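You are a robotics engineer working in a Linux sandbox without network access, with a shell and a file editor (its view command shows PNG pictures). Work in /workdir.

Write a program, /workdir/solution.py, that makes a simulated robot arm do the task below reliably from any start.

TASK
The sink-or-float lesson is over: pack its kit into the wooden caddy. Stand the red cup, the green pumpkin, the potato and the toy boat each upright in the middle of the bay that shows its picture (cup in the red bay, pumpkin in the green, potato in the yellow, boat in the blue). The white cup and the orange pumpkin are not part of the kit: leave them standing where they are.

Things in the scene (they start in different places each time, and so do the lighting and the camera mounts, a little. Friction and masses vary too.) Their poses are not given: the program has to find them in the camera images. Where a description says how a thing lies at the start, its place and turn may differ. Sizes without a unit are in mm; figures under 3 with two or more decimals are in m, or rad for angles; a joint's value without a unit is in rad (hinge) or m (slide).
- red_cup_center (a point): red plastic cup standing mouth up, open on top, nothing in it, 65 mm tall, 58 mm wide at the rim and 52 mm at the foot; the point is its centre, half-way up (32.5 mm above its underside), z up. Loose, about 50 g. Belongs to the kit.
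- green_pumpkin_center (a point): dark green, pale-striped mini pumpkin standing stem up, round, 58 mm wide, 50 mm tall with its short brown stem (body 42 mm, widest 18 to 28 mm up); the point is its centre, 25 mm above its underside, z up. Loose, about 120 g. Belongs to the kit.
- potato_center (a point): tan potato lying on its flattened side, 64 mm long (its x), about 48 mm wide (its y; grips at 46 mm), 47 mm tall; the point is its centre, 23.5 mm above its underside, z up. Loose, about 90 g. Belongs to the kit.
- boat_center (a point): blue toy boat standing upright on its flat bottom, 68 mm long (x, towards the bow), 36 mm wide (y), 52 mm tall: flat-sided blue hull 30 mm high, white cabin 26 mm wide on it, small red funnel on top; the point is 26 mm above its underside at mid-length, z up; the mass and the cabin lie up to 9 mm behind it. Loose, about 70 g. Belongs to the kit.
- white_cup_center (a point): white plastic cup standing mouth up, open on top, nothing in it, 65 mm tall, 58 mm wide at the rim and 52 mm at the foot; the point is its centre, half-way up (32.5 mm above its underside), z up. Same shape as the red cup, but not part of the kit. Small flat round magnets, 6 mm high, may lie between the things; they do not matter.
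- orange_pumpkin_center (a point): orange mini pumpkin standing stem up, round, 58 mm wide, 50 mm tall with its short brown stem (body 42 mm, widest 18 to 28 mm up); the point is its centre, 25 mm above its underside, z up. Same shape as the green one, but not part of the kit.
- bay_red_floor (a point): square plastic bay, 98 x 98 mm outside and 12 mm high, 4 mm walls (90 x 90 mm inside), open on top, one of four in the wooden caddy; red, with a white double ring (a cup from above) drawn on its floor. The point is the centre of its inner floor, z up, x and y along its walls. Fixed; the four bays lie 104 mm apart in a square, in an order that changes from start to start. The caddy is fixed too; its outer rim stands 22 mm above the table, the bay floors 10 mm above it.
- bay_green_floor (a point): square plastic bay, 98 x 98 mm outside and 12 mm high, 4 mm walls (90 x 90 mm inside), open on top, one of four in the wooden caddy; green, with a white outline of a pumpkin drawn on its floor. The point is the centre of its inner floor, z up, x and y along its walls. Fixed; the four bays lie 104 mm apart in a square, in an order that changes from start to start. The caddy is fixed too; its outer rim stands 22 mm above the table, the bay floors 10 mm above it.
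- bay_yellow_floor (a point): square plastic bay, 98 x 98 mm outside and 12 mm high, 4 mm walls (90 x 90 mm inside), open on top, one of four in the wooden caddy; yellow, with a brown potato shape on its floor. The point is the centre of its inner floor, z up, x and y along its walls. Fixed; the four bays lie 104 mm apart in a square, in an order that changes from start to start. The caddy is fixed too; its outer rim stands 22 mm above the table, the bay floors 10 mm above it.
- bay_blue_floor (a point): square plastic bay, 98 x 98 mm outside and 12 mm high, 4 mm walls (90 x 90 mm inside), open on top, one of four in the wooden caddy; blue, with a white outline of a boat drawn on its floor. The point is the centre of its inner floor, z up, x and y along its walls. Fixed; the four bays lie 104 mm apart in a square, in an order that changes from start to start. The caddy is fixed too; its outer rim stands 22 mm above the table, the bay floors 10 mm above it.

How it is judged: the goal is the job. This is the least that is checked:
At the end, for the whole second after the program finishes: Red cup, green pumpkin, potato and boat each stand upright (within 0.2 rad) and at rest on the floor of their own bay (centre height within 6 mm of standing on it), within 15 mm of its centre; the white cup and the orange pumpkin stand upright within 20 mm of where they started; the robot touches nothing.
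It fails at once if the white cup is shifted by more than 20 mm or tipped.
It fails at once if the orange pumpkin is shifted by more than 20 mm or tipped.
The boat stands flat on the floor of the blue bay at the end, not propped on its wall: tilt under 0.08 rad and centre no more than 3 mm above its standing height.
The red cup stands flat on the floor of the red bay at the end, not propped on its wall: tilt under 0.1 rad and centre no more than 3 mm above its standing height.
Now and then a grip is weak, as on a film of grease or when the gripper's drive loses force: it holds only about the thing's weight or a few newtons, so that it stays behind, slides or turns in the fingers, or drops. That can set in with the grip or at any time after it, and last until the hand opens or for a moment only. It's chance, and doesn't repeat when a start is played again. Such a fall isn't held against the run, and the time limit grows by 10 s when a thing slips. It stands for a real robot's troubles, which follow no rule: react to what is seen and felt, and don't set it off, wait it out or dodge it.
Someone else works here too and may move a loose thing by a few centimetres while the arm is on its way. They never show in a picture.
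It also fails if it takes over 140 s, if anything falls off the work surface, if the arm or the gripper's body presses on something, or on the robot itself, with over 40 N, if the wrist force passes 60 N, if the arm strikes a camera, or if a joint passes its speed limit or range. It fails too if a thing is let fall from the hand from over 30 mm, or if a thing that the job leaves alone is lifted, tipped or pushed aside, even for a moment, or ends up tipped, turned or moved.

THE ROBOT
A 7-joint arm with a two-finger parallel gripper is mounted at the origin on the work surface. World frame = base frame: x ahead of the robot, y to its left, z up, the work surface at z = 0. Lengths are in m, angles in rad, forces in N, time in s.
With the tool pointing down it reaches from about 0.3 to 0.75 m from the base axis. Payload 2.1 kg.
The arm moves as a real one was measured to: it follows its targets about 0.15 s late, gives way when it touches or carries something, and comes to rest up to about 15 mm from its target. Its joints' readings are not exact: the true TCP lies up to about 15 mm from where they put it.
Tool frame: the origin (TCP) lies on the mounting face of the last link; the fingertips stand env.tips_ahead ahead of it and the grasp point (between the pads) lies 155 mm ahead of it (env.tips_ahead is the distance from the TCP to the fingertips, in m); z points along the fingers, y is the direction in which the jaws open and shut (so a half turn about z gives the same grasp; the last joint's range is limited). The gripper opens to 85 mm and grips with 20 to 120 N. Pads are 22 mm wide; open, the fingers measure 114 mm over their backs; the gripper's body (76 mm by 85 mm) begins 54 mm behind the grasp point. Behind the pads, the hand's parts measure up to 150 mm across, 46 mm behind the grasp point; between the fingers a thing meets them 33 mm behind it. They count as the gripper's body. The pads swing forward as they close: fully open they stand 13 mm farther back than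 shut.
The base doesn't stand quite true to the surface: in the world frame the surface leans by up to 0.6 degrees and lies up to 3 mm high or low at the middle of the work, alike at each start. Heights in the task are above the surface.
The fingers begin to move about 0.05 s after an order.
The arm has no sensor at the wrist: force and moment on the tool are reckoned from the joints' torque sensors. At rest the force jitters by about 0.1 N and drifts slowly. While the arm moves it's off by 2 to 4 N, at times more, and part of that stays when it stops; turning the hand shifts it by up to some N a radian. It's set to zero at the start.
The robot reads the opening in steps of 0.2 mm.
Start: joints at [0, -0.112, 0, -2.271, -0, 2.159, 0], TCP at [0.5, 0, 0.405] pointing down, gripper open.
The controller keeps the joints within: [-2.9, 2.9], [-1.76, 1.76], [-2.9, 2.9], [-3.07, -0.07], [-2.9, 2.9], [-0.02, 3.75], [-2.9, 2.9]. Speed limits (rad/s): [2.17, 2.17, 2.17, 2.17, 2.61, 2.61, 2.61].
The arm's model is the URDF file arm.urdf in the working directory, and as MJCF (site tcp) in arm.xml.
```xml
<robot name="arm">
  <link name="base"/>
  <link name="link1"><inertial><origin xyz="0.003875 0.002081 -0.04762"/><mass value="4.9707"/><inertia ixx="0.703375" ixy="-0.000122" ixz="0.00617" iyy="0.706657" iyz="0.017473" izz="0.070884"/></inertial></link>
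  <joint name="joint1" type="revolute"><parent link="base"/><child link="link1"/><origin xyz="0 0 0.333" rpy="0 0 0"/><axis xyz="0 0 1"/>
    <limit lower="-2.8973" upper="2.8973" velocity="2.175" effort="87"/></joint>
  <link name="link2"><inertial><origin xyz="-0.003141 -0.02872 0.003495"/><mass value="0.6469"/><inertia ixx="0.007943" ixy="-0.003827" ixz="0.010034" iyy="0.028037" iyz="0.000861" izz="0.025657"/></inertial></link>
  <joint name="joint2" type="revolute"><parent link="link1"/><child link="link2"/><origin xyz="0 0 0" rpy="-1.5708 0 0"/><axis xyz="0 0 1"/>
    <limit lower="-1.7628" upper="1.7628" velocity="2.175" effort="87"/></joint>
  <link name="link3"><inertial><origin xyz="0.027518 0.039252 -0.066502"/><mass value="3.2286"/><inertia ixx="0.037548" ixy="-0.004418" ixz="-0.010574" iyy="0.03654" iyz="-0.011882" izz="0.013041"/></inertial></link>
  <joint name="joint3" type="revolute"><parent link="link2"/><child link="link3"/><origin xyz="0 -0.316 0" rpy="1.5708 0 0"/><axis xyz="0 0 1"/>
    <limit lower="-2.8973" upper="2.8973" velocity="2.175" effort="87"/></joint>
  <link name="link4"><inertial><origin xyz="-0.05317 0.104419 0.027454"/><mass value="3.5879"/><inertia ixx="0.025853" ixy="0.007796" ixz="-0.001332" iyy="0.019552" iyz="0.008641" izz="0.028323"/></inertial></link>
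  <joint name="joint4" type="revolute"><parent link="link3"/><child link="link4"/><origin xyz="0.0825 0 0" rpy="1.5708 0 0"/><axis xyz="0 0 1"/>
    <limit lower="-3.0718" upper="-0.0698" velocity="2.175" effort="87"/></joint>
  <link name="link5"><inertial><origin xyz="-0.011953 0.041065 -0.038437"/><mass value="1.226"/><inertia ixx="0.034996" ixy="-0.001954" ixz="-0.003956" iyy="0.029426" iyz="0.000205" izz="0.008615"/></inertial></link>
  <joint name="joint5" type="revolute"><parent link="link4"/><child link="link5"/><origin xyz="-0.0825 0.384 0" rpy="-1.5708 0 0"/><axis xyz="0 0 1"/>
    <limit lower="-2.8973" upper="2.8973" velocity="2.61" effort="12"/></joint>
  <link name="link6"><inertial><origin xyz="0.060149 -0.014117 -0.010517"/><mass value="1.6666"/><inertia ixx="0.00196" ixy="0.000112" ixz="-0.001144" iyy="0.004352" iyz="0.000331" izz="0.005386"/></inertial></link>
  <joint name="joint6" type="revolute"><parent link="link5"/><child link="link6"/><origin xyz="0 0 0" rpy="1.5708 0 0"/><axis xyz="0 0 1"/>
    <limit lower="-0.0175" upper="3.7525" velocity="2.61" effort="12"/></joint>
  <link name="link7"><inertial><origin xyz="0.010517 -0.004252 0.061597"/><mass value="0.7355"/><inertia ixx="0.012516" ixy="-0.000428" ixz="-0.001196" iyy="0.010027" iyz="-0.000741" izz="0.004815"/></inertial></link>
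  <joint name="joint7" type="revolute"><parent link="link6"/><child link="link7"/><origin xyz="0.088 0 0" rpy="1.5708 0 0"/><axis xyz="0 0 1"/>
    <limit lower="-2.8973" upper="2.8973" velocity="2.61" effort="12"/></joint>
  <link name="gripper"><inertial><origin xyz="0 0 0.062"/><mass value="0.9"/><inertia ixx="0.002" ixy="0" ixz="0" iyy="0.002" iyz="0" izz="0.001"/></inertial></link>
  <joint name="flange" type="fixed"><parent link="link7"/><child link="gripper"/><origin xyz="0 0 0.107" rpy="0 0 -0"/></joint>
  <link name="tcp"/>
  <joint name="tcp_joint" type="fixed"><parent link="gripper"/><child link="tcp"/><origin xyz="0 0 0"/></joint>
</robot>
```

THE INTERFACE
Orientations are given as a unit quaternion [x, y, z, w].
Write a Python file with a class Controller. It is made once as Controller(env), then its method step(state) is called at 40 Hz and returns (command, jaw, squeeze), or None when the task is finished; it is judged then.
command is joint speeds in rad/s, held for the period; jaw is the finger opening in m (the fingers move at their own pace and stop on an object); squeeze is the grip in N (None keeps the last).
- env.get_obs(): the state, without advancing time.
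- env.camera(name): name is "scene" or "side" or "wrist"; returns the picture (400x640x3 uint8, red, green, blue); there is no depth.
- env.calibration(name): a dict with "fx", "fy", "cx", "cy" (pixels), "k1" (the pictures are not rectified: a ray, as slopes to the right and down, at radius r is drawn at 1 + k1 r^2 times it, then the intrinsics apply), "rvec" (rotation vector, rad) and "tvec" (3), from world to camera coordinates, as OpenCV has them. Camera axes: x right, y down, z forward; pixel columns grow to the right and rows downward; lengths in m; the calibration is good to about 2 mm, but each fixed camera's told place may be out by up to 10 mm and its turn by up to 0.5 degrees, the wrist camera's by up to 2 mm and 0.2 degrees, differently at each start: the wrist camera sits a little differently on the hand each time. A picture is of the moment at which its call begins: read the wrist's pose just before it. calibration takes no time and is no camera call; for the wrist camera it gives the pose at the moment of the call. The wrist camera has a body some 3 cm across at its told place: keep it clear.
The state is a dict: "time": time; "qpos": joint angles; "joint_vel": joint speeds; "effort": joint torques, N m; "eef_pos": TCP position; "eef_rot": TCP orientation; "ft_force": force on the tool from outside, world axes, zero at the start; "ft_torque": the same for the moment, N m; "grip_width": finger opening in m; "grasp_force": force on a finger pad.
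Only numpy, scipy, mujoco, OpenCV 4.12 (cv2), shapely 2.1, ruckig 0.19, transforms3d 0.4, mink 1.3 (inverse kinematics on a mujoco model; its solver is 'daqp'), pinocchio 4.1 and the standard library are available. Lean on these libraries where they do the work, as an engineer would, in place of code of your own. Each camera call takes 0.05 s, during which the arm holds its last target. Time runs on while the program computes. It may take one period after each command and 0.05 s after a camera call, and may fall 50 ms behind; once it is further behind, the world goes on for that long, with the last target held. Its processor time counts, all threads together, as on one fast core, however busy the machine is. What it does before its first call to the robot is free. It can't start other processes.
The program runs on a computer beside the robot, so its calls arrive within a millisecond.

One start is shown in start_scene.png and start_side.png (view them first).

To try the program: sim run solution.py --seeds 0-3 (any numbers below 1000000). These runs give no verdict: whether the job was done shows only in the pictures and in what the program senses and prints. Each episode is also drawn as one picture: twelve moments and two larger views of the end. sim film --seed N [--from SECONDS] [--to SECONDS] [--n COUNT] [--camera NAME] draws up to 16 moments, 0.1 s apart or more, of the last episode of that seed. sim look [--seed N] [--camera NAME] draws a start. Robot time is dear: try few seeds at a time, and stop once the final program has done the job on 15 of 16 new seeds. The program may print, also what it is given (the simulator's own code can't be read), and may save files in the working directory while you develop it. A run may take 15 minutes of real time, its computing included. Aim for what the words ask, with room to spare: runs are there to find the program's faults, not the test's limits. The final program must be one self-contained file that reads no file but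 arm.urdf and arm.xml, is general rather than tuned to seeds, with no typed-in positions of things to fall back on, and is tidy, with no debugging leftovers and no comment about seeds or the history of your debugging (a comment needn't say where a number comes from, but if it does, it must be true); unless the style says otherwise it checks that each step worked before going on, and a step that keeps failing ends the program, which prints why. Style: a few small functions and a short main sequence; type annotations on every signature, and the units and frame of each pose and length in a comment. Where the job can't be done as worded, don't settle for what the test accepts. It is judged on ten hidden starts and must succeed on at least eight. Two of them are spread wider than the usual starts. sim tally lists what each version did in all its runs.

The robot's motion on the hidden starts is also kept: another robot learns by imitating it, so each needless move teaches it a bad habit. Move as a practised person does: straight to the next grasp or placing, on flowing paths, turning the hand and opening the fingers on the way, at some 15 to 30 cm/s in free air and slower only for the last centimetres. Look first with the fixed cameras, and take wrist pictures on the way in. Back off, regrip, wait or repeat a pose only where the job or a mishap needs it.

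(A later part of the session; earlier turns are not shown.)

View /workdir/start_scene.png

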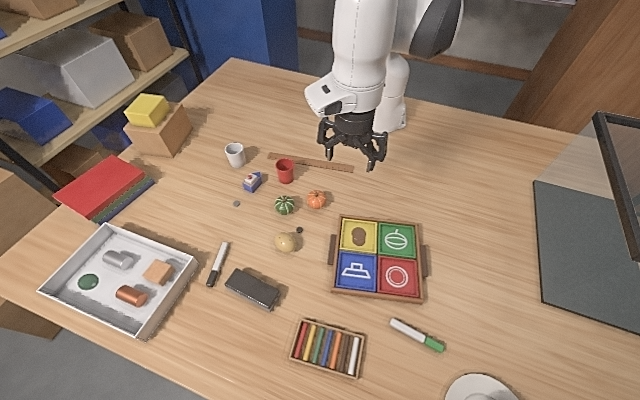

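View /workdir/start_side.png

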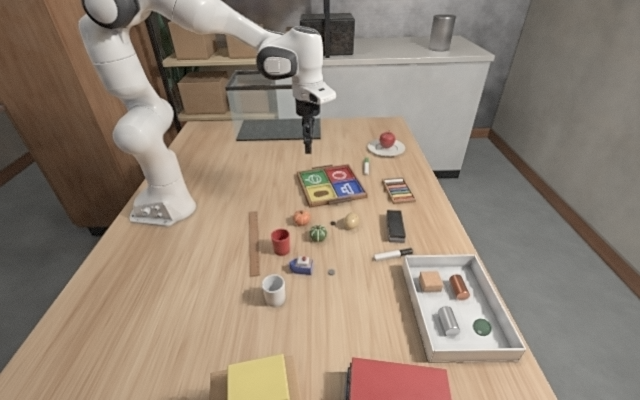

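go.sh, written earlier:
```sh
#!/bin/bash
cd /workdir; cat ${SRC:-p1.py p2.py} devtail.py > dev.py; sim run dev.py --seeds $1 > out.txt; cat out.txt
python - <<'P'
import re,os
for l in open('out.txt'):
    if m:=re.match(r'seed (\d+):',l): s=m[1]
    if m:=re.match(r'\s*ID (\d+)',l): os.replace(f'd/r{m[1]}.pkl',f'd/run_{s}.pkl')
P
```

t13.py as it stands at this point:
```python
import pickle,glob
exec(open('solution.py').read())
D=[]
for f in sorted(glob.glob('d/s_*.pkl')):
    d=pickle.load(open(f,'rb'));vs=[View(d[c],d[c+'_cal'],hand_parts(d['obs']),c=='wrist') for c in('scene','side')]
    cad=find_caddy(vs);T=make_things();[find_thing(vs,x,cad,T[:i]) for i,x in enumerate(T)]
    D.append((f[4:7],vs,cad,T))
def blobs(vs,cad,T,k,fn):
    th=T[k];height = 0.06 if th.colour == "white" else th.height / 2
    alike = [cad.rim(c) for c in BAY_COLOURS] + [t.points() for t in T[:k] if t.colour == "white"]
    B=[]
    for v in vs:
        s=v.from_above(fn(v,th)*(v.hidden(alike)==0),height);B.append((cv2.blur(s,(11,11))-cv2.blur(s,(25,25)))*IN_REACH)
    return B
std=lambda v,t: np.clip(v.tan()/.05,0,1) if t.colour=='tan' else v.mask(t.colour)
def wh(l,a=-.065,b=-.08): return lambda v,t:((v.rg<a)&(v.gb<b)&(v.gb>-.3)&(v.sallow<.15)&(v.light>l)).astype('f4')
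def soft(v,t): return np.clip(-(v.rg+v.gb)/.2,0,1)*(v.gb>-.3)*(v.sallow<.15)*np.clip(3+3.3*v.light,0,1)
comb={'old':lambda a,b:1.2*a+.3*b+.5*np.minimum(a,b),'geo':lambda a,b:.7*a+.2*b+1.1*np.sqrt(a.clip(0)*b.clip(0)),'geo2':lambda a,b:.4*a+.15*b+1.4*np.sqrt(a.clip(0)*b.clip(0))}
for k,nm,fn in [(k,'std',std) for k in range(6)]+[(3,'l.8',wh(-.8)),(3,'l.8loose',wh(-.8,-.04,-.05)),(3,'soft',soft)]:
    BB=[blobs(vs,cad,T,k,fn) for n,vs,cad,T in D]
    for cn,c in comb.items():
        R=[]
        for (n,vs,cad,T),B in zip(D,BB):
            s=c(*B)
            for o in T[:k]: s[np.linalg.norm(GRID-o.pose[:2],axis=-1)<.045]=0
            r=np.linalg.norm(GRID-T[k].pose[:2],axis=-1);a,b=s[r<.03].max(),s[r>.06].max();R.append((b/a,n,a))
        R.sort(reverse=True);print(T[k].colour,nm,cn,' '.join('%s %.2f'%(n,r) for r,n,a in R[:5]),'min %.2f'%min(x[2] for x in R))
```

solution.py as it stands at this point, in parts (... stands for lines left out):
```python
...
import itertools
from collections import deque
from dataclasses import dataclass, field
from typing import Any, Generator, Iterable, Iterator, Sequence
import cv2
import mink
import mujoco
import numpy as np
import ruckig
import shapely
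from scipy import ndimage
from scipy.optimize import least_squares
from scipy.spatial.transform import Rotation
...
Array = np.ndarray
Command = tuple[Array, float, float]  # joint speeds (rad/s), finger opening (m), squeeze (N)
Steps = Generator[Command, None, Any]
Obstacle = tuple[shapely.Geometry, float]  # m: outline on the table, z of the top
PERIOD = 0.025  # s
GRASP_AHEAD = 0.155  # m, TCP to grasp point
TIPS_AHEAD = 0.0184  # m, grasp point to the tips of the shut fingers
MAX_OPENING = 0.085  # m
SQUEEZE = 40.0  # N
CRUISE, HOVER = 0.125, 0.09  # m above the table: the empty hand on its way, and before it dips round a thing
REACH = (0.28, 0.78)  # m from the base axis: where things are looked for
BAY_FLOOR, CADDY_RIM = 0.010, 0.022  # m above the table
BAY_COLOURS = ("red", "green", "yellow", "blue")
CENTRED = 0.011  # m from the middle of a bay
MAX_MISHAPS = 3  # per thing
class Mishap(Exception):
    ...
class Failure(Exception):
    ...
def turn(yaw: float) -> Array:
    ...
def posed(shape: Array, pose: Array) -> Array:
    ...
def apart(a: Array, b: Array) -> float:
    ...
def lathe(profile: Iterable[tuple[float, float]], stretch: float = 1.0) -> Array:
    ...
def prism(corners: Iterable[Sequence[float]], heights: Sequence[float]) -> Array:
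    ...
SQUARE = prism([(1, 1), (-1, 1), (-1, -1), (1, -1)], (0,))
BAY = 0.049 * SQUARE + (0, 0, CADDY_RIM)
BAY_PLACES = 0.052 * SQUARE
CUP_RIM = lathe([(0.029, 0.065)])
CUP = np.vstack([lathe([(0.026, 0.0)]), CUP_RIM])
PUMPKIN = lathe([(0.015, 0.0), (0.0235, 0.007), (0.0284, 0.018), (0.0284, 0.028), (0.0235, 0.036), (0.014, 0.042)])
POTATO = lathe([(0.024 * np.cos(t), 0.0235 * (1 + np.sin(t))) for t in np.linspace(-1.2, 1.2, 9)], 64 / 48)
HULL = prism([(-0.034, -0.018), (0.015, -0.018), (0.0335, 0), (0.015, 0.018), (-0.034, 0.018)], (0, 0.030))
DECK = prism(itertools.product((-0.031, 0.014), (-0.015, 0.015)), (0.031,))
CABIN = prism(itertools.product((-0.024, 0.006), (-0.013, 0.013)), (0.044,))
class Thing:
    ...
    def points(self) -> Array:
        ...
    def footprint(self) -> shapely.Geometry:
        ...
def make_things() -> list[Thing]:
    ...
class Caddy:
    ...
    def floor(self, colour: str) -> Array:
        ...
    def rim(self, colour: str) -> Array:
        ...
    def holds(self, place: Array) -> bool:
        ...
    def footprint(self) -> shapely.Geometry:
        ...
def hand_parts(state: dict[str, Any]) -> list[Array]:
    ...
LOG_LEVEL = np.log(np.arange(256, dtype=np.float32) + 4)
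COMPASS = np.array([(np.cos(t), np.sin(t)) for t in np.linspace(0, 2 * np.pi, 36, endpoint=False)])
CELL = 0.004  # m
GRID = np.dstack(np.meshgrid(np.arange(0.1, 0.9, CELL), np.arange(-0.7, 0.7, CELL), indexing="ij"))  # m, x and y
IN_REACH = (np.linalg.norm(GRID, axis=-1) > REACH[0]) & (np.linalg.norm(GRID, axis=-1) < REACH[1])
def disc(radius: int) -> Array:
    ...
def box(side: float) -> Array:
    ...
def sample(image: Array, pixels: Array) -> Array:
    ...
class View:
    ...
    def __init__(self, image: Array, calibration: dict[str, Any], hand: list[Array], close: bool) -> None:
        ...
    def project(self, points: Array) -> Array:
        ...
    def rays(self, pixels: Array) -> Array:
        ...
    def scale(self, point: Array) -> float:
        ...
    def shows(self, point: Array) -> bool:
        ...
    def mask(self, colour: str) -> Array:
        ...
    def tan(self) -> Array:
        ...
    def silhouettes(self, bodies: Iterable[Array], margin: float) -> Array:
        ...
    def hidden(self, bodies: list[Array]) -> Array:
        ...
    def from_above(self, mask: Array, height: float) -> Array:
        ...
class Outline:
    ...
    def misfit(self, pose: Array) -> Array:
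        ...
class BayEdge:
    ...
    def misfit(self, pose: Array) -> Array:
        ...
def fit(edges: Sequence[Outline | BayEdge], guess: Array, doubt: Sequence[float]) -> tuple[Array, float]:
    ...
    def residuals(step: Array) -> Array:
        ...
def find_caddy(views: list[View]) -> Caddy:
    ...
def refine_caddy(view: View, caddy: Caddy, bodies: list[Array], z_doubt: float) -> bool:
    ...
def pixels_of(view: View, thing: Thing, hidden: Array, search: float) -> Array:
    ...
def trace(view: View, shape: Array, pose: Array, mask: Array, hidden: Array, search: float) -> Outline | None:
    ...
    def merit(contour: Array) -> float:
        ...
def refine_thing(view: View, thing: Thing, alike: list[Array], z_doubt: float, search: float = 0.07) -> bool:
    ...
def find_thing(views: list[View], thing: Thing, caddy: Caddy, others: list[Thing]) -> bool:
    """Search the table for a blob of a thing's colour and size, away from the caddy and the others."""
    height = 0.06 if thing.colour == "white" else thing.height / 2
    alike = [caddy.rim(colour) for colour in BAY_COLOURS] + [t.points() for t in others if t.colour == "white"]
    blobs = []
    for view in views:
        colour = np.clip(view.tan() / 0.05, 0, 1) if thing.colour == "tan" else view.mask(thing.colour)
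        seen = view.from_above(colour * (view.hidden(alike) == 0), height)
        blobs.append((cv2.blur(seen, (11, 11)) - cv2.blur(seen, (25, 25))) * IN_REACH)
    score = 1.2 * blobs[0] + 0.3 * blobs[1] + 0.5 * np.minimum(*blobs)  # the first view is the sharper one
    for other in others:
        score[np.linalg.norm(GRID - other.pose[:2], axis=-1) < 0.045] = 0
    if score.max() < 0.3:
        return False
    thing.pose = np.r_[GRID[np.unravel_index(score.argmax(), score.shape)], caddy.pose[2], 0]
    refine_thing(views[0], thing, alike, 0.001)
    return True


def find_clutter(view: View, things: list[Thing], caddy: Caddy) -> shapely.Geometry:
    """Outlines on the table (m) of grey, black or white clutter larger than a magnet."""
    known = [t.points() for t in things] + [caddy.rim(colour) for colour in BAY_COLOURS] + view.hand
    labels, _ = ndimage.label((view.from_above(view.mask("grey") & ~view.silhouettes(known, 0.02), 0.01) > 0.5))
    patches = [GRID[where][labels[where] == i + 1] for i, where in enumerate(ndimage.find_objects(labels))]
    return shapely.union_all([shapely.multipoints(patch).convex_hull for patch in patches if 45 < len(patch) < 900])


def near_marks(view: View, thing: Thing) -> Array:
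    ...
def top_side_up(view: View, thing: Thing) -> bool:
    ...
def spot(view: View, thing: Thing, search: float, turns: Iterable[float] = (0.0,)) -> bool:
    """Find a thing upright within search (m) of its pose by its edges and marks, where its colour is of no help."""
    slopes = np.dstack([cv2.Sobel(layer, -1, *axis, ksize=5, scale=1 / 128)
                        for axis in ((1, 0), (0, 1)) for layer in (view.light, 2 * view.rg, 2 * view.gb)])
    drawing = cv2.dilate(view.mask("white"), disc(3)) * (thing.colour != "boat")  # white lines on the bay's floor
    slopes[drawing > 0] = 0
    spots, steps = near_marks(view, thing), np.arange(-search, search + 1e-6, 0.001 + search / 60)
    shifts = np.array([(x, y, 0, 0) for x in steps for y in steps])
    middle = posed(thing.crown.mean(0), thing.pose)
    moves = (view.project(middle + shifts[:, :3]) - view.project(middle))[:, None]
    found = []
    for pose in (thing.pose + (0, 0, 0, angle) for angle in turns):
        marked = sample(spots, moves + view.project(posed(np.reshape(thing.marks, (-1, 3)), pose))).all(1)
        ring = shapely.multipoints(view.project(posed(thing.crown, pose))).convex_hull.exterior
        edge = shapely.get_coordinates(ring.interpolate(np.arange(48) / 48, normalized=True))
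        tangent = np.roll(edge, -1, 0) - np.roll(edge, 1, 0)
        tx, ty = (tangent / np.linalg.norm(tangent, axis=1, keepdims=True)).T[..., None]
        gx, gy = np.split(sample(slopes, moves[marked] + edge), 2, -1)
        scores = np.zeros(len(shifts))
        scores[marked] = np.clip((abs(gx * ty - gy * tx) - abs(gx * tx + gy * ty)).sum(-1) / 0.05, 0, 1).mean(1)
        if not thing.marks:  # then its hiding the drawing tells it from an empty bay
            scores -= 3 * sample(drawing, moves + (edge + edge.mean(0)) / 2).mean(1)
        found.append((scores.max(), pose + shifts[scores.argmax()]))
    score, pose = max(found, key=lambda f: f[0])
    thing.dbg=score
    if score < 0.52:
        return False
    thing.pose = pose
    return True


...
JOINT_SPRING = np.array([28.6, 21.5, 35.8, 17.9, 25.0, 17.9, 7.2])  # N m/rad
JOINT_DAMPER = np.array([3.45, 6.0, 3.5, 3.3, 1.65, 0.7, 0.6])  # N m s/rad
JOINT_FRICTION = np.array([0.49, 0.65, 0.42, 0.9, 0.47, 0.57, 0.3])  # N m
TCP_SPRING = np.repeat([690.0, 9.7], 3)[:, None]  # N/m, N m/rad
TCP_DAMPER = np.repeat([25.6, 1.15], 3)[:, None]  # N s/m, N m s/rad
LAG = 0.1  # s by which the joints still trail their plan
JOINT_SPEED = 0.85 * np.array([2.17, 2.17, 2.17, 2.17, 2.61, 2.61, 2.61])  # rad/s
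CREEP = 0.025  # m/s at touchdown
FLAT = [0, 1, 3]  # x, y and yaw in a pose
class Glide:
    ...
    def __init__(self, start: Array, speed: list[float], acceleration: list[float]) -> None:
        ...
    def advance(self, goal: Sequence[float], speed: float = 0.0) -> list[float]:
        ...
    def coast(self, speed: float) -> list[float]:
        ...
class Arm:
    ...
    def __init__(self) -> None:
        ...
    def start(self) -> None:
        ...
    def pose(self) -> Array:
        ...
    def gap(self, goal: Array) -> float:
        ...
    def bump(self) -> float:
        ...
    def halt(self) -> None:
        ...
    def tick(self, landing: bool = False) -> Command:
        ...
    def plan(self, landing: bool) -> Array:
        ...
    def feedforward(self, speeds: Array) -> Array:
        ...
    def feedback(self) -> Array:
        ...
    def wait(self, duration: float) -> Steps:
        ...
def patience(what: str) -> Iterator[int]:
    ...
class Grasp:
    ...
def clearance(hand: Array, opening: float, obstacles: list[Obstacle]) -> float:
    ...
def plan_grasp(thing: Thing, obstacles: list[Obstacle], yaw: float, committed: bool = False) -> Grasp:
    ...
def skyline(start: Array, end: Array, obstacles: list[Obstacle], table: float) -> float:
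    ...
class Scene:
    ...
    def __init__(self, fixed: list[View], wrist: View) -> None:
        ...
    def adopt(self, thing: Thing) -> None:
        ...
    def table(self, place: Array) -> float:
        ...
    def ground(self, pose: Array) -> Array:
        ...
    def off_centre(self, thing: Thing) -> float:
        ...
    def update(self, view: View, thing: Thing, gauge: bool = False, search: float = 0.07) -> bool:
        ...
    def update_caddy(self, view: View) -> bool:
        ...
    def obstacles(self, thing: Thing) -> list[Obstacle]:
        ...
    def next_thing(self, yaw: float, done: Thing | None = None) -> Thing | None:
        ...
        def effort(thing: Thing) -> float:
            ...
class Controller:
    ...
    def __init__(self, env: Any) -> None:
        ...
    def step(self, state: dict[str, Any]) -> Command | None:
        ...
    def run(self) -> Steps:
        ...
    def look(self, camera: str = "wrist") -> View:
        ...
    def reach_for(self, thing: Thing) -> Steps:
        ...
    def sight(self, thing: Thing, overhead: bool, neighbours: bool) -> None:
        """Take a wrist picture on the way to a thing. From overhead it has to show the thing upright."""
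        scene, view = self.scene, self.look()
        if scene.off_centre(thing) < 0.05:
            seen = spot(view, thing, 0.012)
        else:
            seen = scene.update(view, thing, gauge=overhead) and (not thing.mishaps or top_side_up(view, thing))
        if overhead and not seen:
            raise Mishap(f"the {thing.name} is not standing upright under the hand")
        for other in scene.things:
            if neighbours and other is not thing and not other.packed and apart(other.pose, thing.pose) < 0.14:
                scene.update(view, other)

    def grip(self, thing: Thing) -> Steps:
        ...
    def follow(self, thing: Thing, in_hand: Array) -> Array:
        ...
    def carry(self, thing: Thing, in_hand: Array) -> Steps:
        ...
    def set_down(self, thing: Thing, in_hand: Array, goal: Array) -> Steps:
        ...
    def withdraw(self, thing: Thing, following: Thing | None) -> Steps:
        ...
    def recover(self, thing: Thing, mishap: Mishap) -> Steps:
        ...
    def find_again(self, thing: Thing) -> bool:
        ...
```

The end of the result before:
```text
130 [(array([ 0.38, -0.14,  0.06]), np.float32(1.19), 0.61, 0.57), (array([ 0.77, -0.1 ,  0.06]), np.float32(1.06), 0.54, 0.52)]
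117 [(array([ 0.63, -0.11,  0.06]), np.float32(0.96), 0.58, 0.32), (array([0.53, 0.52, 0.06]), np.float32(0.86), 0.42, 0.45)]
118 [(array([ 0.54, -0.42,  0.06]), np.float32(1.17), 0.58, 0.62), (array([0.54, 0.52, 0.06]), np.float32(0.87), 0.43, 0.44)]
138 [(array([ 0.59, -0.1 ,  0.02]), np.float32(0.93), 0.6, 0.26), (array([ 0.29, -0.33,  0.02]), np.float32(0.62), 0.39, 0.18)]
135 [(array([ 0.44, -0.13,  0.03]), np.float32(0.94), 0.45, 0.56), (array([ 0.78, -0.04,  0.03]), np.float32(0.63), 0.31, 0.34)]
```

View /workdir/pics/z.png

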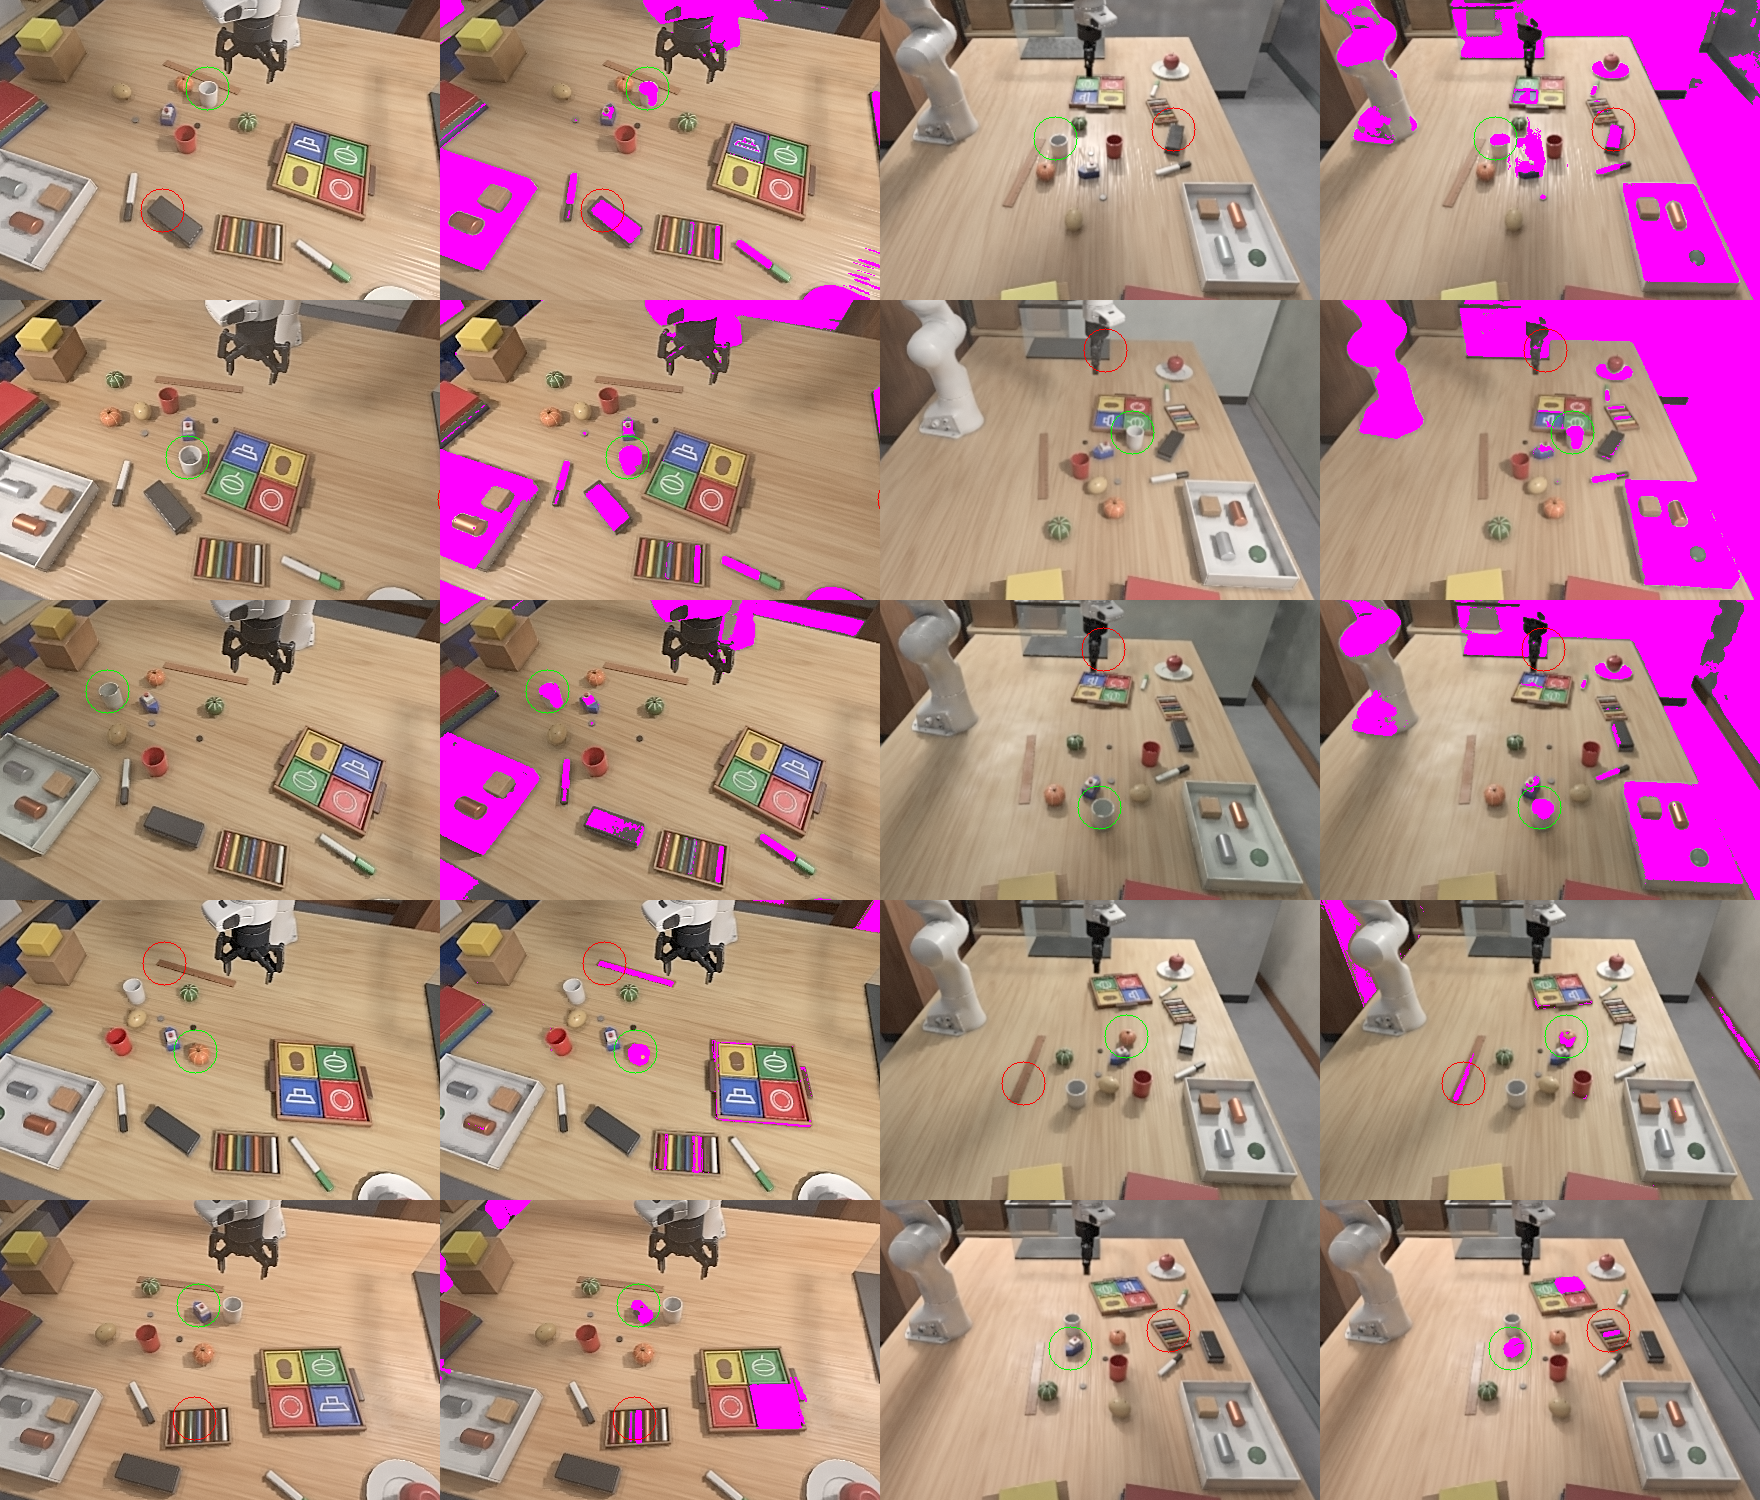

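```bash
cd /workdir; python - <<'E'
s=open('t13.py').read()
a=s.index("for k,nm,fn in");b=s.index("\n",a)
s=s[:a]+"""def w(l,a,b): return lambda v,t: wh(l)(v,t)*np.clip(a+b*v.light,0,1)
comb['geo0']=lambda a,b:.9*a+.2*b+.9*np.sqrt(a.clip(0)*b.clip(0))
for k,nm,fn in [(3,str(p),w(*p)) for p in [(-.55,1.5,2),(-.8,1.2,1.2),(-.8,1.1,1),(-.9,1,1),(-.8,1.3,1.6)]]:"""+s[b:]
open('t13.py','w').write(s)
E
timeout 900 python t13.py
```

```text
white (-0.55, 1.5, 2) old 103 0.91 120 0.89 131 0.79 111 0.79 118 0.72 min 0.63
white (-0.55, 1.5, 2) geo 103 0.77 131 0.73 111 0.72 118 0.71 117 0.66 min 0.45
white (-0.55, 1.5, 2) geo2 103 0.90 010 0.70 117 0.69 118 0.69 111 0.68 min 0.36
white (-0.55, 1.5, 2) geo0 103 0.82 131 0.79 111 0.75 118 0.73 137 0.66 min 0.53
white (-0.8, 1.2, 1.2) old 103 0.91 131 0.82 120 0.75 111 0.74 118 0.74 min 0.63
white (-0.8, 1.2, 1.2) geo 103 0.92 131 0.75 118 0.73 117 0.68 111 0.66 min 0.46
white (-0.8, 1.2, 1.2) geo2 103 0.99 118 0.71 117 0.71 010 0.69 131 0.68 min 0.38
white (-0.8, 1.2, 1.2) geo0 103 0.85 131 0.80 118 0.75 111 0.71 117 0.66 min 0.53
white (-0.8, 1.1, 1) old 103 0.94 131 0.85 118 0.76 111 0.74 120 0.73 min 0.61
white (-0.8, 1.1, 1) geo 103 0.94 131 0.77 118 0.75 117 0.68 111 0.66 min 0.44
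white (-0.8, 1.1, 1) geo2 103 1.00 118 0.73 131 0.71 010 0.70 117 0.70 min 0.37
white (-0.8, 1.1, 1) geo0 103 0.86 131 0.83 118 0.77 111 0.70 117 0.66 min 0.52
white (-0.9, 1, 1) old 103 1.08 131 0.96 118 0.79 111 0.77 120 0.76 min 0.53
white (-0.9, 1, 1) geo 103 0.94 131 0.88 118 0.78 111 0.67 010 0.64 min 0.38
white (-0.9, 1, 1) geo2 103 1.02 131 0.80 118 0.75 010 0.71 117 0.64 min 0.32
white (-0.9, 1, 1) geo0 103 0.96 131 0.95 118 0.80 111 0.72 000 0.63 min 0.45
white (-0.8, 1.3, 1.6) old 103 0.96 131 0.85 120 0.84 111 0.81 118 0.74 min 0.60
white (-0.8, 1.3, 1.6) geo 103 0.89 131 0.78 118 0.73 111 0.71 117 0.63 min 0.43
white (-0.8, 1.3, 1.6) geo2 103 0.95 131 0.71 118 0.70 010 0.68 111 0.66 min 0.35
white (-0.8, 1.3, 1.6) geo0 103 0.86 131 0.84 111 0.76 118 0.75 120 0.63 min 0.50
```

```bash
cd /workdir; python - <<'E'
s=open('solution.py').read()
a=s.index("    blobs = []\n    for view in views:");b=s.index("    for other in others:\n        score[")
s=s[:a]+'''    seen = []
    for view in views:
        colour = np.clip(view.tan() / 0.05, 0, 1) if thing.colour == "tan" else view.mask(thing.colour)
        if thing.colour == "white":  # grey clutter is duller
            colour = colour * np.clip(1.5 + 2 * view.light, 0, 1)
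        seen.append(view.from_above(colour * (view.hidden(alike) == 0), height))
    seen[0] += seen[1] * views[0].from_above(views[0].hidden([]), height)  # fill in behind the hand
    sharp, other_side = (np.maximum(cv2.blur(s, (11, 11)) - cv2.blur(s, (25, 25)), 0) * IN_REACH for s in seen)
    score = 0.7 * sharp + 0.2 * other_side + 1.1 * np.sqrt(sharp * other_side)  # glare shows from one side only
'''+s[b:]
s=s.replace("if score.max() < 0.3:","if score.max() < 0.22:").replace("    thing.dbg=score\n","").replace("ndimage.label((view.from_above(view.mask(\"grey\") & ~view.silhouettes(known, 0.02), 0.01) > 0.5))","ndimage.label(view.from_above(view.mask(\"grey\") & ~view.silhouettes(known, 0.02), 0.01) > 0.5)")
open('solution.py','w').write(s)
E
sed -i 's/score.max() < 0.3:/score.max() < 0.22:/' t9.py t12.py; timeout 600 python t9.py | awk '{print}' | cut -c1-100
```

View /workdir/pics/z.png

```text
000 re 1.1/0.4 gr 1.3/0.3 or 1.2/0.2 wh 1.1/0.5 bo 1.1/0.1 ta 1.1/0.2
001 re 1.0/0.1 gr 1.2/0.0 or 1.0/0.3 wh 0.8/0.4 bo 0.8/0.2 ta 1.1/0.2
002 re 1.1/0.2 gr 1.3/0.0 or 1.0/0.3 wh 1.1/0.4 bo 1.1/0.0 ta 1.2/0.2
003 re 1.0/0.4 gr 1.2/0.1 or 1.1/0.2 wh 1.2/0.3 bo 1.0/0.2 ta 1.2/0.3
004 re 1.2/0.2 gr 1.2/0.2 or 1.2/0.2 wh 1.3/0.4 bo 0.8/0.2 ta 1.1/0.5
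005 re 0.9/0.2 gr 1.2/0.0 or 1.2/0.3 wh 1.1/0.5 bo 0.9/0.0 ta 1.1/0.3
006 re 1.2/0.1 gr 1.2/0.0 or 1.2/0.1 wh 1.2/0.4 bo 1.2/0.2 ta 1.2/0.4
007 re 1.0/0.4 gr 1.4/0.1 or 1.1/0.2 wh 1.2/0.7 bo 1.0/0.2 ta 1.2/0.5
008 re 1.1/0.2 gr 1.1/0.1 or 0.9/0.3 wh 1.2/0.5 bo 0.6/0.2 ta 1.2/0.4
009 re 1.0/0.2 gr 1.2/0.3 or 1.1/0.3 wh 1.1/0.5 bo 0.9/0.2 ta 1.2/0.5
010 re 1.0/0.0 gr 0.5/0.0 or 1.2/0.1 wh 0.8/0.5 bo 0.4/0.2 ta 1.0/0.2
011 re 1.1/0.1 gr 1.1/0.0 or 1.2/0.2 wh 1.2/0.4 bo 1.1/0.1 ta 1.1/0.2
012 re 1.2/0.4 gr 1.2/0.3 or 1.0/0.3 wh 1.2/0.5 bo 1.0/0.2 ta 1.0/0.3
013 re 1.0/0.1 gr 1.3/0.0 or 1.1/0.1 wh 1.2/0.5 bo 1.0/0.2 ta 1.1/0.2
014 re 1.0/0.1 gr 1.1/0.2 or 1.0/0.3 wh 1.2/0.6 bo 1.0/0.2 ta 1.1/0.4
015 re 1.0/0.1 gr 1.4/0.0 or 1.1/0.3 wh 1.3/0.6 bo 1.0/0.0 ta 1.1/0.3
016 re 1.1/0.1 gr 1.1/0.1 or 0.8/0.3 wh 1.2/0.5 bo 1.0/0.2 ta 1.1/0.3
017 re 1.0/0.2 gr 1.2/0.1 or 1.0/0.2 wh 1.0/0.5 bo 0.9/0.2 ta 1.1/0.3
018 re 1.2/0.1 gr 1.3/0.1 or 1.0/0.3 wh 1.2/0.4 bo 1.0/0.2 ta 0.8/0.2
019 re 1.0/0.3 gr 1.3/0.4 or 1.2/0.3 wh 1.3/0.6 bo 1.0/0.2 ta 1.1/0.4
020 re 1.1/0.1 gr 1.4/0.1 or 1.1/0.3 wh 1.2/0.5 bo 0.9/0.3 ta 1.1/0.3
100 re 1.0/0.1 gr 1.2/0.2 or 0.9/0.1 wh 1.2/0.5 bo 1.0/0.2 ta 1.1/0.2
101 re 1.1/0.4 gr 1.2/0.0 or 1.0/0.3 wh 1.1/0.5 bo 0.9/0.1 ta 1.1/0.3
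102 re 1.0/0.2 gr 1.1/0.2 or 1.0/0.3 wh 1.2/0.8 bo 0.8/0.2 ta 1.2/0.2
103 re 1.0/0.1 gr 0.8/0.1 or 1.0/0.3 wh 0.5/0.3 bo 0.9/0.4 ta 0.8/0.4
104 re 1.1/0.1 gr 1.3/0.1 or 0.9/0.3 wh 1.3/0.5 bo 0.9/0.1 ta 1.2/0.2
105 re 1.1/0.2 gr 1.3/0.1 or 1.2/0.2 wh 1.0/0.5 bo 1.0/0.1 ta 1.1/0.3
106 re 1.1/0.2 gr 1.0/0.0 or 0.9/0.1 wh 1.0/0.5 bo 0.9/0.2 ta 1.2/0.3
107 re 1.2/0.1 gr 1.2/0.1 or 1.0/0.2 wh 1.2/0.5 bo 0.9/0.2 ta 1.2/0.2
108 re 1.0/0.3 gr 1.0/0.2 or 0.9/0.2 wh 1.1/0.5 bo 1.0/0.2 ta 0.8/0.4
109 re 1.0/0.1 gr 1.3/0.2 or 1.0/0.3 wh 1.2/0.4 bo 1.1/0.0 ta 1.2/0.4
110 re 1.0/0.2 gr 1.2/0.4 or 1.2/0.3 wh 1.2/0.5 bo 1.1/0.1 ta 1.2/0.3
111 re 0.9/0.4 gr 1.2/0.4 or 1.1/0.3 wh 0.9/0.7 bo 1.1/0.2 ta 1.2/0.3
112 re 0.8/0.2 gr 1.4/0.4 or 1.1/0.1 wh 1.2/0.5 bo 1.0/0.2 ta 1.2/0.2
113 re 0.9/0.1 gr 1.3/0.3 or 1.1/0.2 wh 1.3/0.5 bo 1.0/0.2 ta 1.2/0.3
114 re 1.0/0.3 gr 1.3/0.0 or 1.0/0.3 wh 1.0/0.4 bo 1.0/0.1 ta 1.1/0.2
115 re 1.0/0.1 gr 1.3/0.1 or 1.1/0.1 wh 1.2/0.6 bo 1.0/0.2 ta 1.1/0.4
116 re 1.0/0.2 gr 1.2/0.3 or 1.1/0.3 wh 1.3/0.5 bo 0.7/0.2 ta 1.2/0.3
117 re 1.1/0.3 gr 1.2/0.0 or 1.1/0.3 wh 0.9/0.6 bo 1.1/0.2 ta 1.1/0.4
118 re 0.9/0.2 gr 1.1/0.5 or 1.0/0.3 wh 1.1/0.8 bo 1.0/0.4 ta 1.0/0.4
119 re 1.1/0.1 gr 1.0/0.4 or 1.2/0.3 wh 1.2/0.4 bo 1.1/0.2 ta 1.0/0.3
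120 re 1.1/0.1 gr 1.3/0.2 or 0.9/0.3 wh 0.9/0.4 bo 0.9/0.2 ta 1.2/0.5
121 re 0.9/0.2 gr 1.2/0.0 or 1.2/0.4 wh 1.2/0.5 bo 0.9/0.1 ta 1.1/0.3
122 re 1.1/0.1 gr 1.2/0.1 or 1.1/0.2 wh 1.1/0.7 bo 0.8/0.1 ta 1.1/0.2
123 re 1.0/0.2 gr 1.3/0.2 or 1.1/0.2 wh 1.1/0.4 bo 1.1/0.3 ta 1.1/0.4
124 re 1.0/0.1 gr 1.2/0.2 or 0.9/0.3 wh 1.3/0.5 bo 1.0/0.2 ta 1.1/0.3
125 re 1.0/0.2 gr 1.3/0.2 or 1.2/0.2 wh 1.3/0.6 bo 1.1/0.2 ta 1.2/0.3
126 re 1.0/0.1 gr 1.3/0.2 or 0.9/0.3 wh 1.3/0.4 bo 0.9/0.2 ta 1.0/0.2
127 re 1.0/0.3 gr 1.3/0.1 or 1.3/0.3 wh 1.1/0.5 bo 1.3/0.2 ta 1.1/0.6
128 re 1.1/0.2 gr 1.2/0.2 or 0.8/0.3 wh 1.2/0.4 bo 0.8/0.5 ta 1.0/0.3
129 re 1.0/0.1 gr 1.2/0.0 or 0.9/0.3 wh 1.3/0.6 bo 1.1/0.2 ta 0.8/0.3
130 re 1.1/0.2 gr 1.0/0.1 or 1.0/0.2 wh 1.2/0.7 bo 0.9/0.3 ta 1.1/0.5
131 re 1.2/0.1 gr 1.3/0.0 or 1.1/0.2 wh! 0.8/0.6 bo 0.8/0.1 ta 1.1/0.1
132 re 1.0/0.1 gr 1.1/0.1 or 1.0/0.2 wh 1.0/0.3 bo 0.9/0.2 ta 0.6/0.4
133 re 1.1/0.2 gr 0.9/0.1 or 0.6/0.3 wh 0.9/0.5 bo 0.7/0.2 ta 1.1/0.2
134 re 0.9/0.3 gr 1.2/0.3 or 1.0/0.3 wh 1.2/0.5 bo 1.0/0.2 ta 1.1/0.3
135 re 1.1/0.1 gr 1.3/0.3 or 1.2/0.1 wh 1.2/0.6 bo 1.0/0.7 ta 1.1/0.2
136 re 1.1/0.1 gr 1.1/0.0 or 1.1/0.1 wh 1.3/0.4 bo 1.0/0.1 ta 0.9/0.3
137 re 1.1/0.4 gr 1.1/0.1 or 1.0/0.2 wh 1.1/0.7 bo 1.0/0.2 ta 1.1/0.4
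138 re 1.1/0.6 gr 1.3/0.1 or 0.9/0.6 wh 1.2/0.3 bo 0.9/0.2 ta 1.2/0.3
139 re 1.1/0.2 gr 1.3/0.1 or 1.2/0.3 wh 1.2/0.7 bo 1.0/0.1 ta 1.1/0.2
[[  366.9  -465.5    -0.1    -1.8]
 [  312.9  -482.4    -0.1    -2.4]
 [  290.5  -493.8    -0.     -1.4]
 [  386.3  -412.     -0.     -1.7]
 [  316.7  -459.     -0.1 -1490.8]
 [  323.7  -476.4    -0.  -1253.4]
 [  420.2    48.     -0.   -254. ]] [[ 705.9   51.2    0.     1.9]
 [ 674.4   38.2   -0.     1.7]
 [ 673.1  -34.1    0.1    2. ]
 [ 706.2  -15.8    0.1    1.3]
 [ 688.7    5.6    0.1 5903.9]
 [ 702.7   33.6    0.  6645.4]
 [ 629.5  344.6    0.   253.2]]
```

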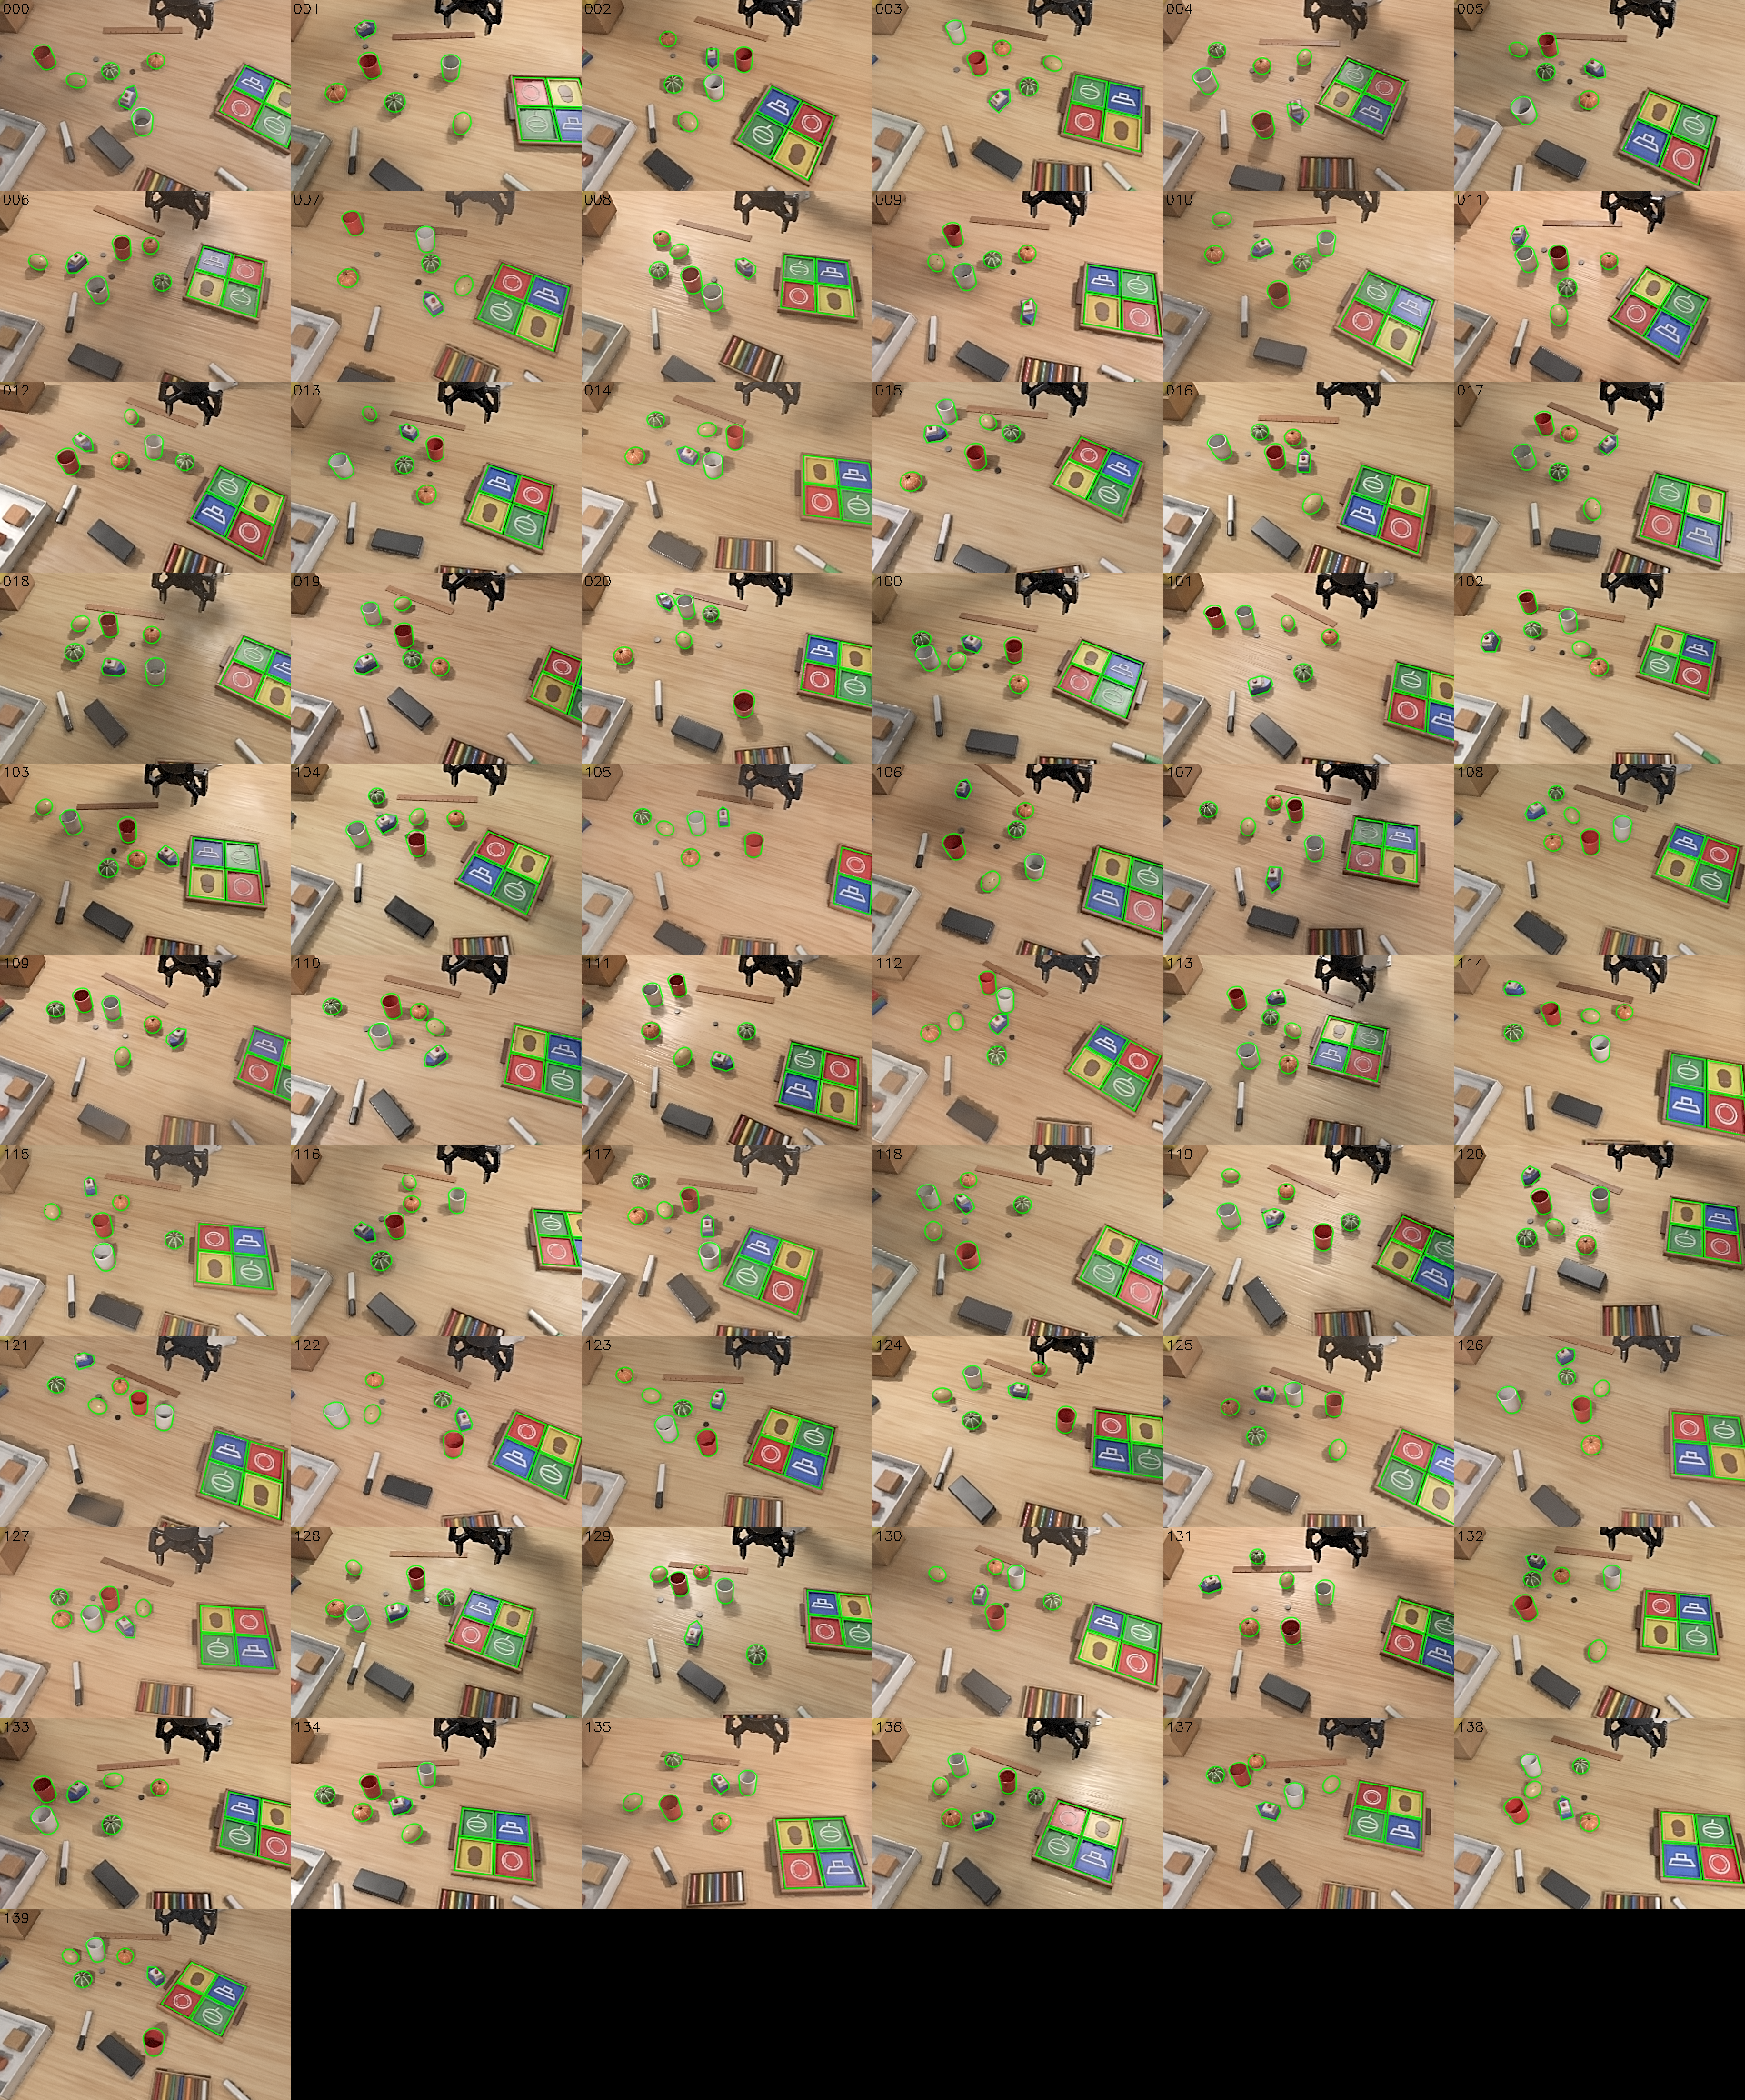

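```bash
cd /workdir; python - <<'E'
s=open('solution.py').read()
s=s.replace('''        if overhead and not seen:
            raise''','''        if overhead and not seen and thing.colour == "tan":  # in some lights it has the table's colour
            seen = spot(view, thing, 0.02, np.linspace(0, np.pi, 9, endpoint=False))
        if overhead and not seen:
            raise''')
open('solution.py','w').write(s)
E
sim run --help | head -20; timeout 3000 ./go.sh 18,103,129,132 | grep -v -e printed -e ID
```

```text
usage: sim run [-h] [--seeds SEEDS] [--film] program

positional arguments:
  program

options:
  -h, --help     show this help message and exit
  --seeds SEEDS
  --film
seed 18: ran (31.12 s, 0.14 s of it while the program computed)
  peaks (forces smoothed over 0.04 s; joint_speed as a share of its limit): {'wrist_N': 11.11, 'joint_speed': 0.33}; upsets: ['red_cup was moved 35 mm at 0.9 s']
    6.5 red cup clr 51 inhand [ -0.7 -54.7] yaw 0.00 dz 2.0 off 4.6
    13.9 green pumpkin clr 50 inhand [  0.3 -32.8] yaw 0.00 dz 1.7 off 5.9
    22.3 potato clr 100 inhand [ -0.2 -32.6] yaw -0.55 dz -4.6 off 3.1
    29.5 boat clr 80 inhand [ -5.1 -32. ] yaw -1.53 dz 0.7 off 1.7
    The kit is packed.
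seed 103: ran (28.16 s, 0.31 s of it while the program computed)
  peaks (forces smoothed over 0.04 s; joint_speed as a share of its limit): {'wrist_N': 12.85, 'joint_speed': 0.84}; upsets: ['red_cup was moved 18 mm at 0.8 s']
    5.9 red cup clr 42 inhand [ -0.8 -54.6] yaw 0.00 dz 0.1 off 5.0
    12.1 green pumpkin clr 21 inhand [  0.2 -32.5] yaw 0.00 dz -1.2 off 2.0
    At 13.3 s the boat is not standing upright under the hand.
    18.4 boat clr 22 inhand [  6.5 -31.6] yaw 1.19 dz -0.5 off 3.4
    26.6 potato clr 56 inhand [ -0.1 -32.4] yaw -0.23 dz -2.4 off 1.8
    The kit is packed.
seed 129: ran (29.62 s, 0.2 s of it while the program computed)
  peaks (forces smoothed over 0.04 s; joint_speed as a share of its limit): {'wrist_N': 11.3, 'joint_speed': 0.48}
    5.2 green pumpkin clr 92 inhand [ -0.1 -32.4] yaw -0.00 dz -1.8 off 3.6
    11.8 boat clr 77 inhand [ -5.5 -32.5] yaw 0.11 dz -6.1 off 2.4
    18.7 red cup clr 20 inhand [ -0.7 -53.7] yaw 0.22 dz 1.4 off 4.1
    28.0 potato clr 67 inhand [ -0.7 -33.4] yaw -0.40 dz 0.5 off 5.7
    The kit is packed.
seed 132: ran (28.22 s, 0.23 s of it while the program computed)
  peaks (forces smoothed over 0.04 s; joint_speed as a share of its limit): {'wrist_N': 10.1, 'joint_speed': 0.48}
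    5.2 potato clr 71 inhand [  0.4 -31.5] yaw 0.04 dz -0.9 off 2.3
    11.2 red cup clr 76 inhand [ -0.3 -52.7] yaw 0.22 dz -0.2 off 3.7
    18.6 green pumpkin clr 36 inhand [ -0.3 -32.4] yaw -0.32 dz -3.0 off 2.8
    26.6 boat clr 75 inhand [  7.  -32.5] yaw -1.63 dz -2.5 off 1.2
    The kit is packed.
seed 18 drawn, picture: /workdir/pics/film_106_18.png
seed 103 drawn, picture: /workdir/pics/film_106_103.png
seed 129 drawn, picture: /workdir/pics/film_106_129.png
seed 132 drawn, picture: /workdir/pics/film_106_132.png
4 run
```

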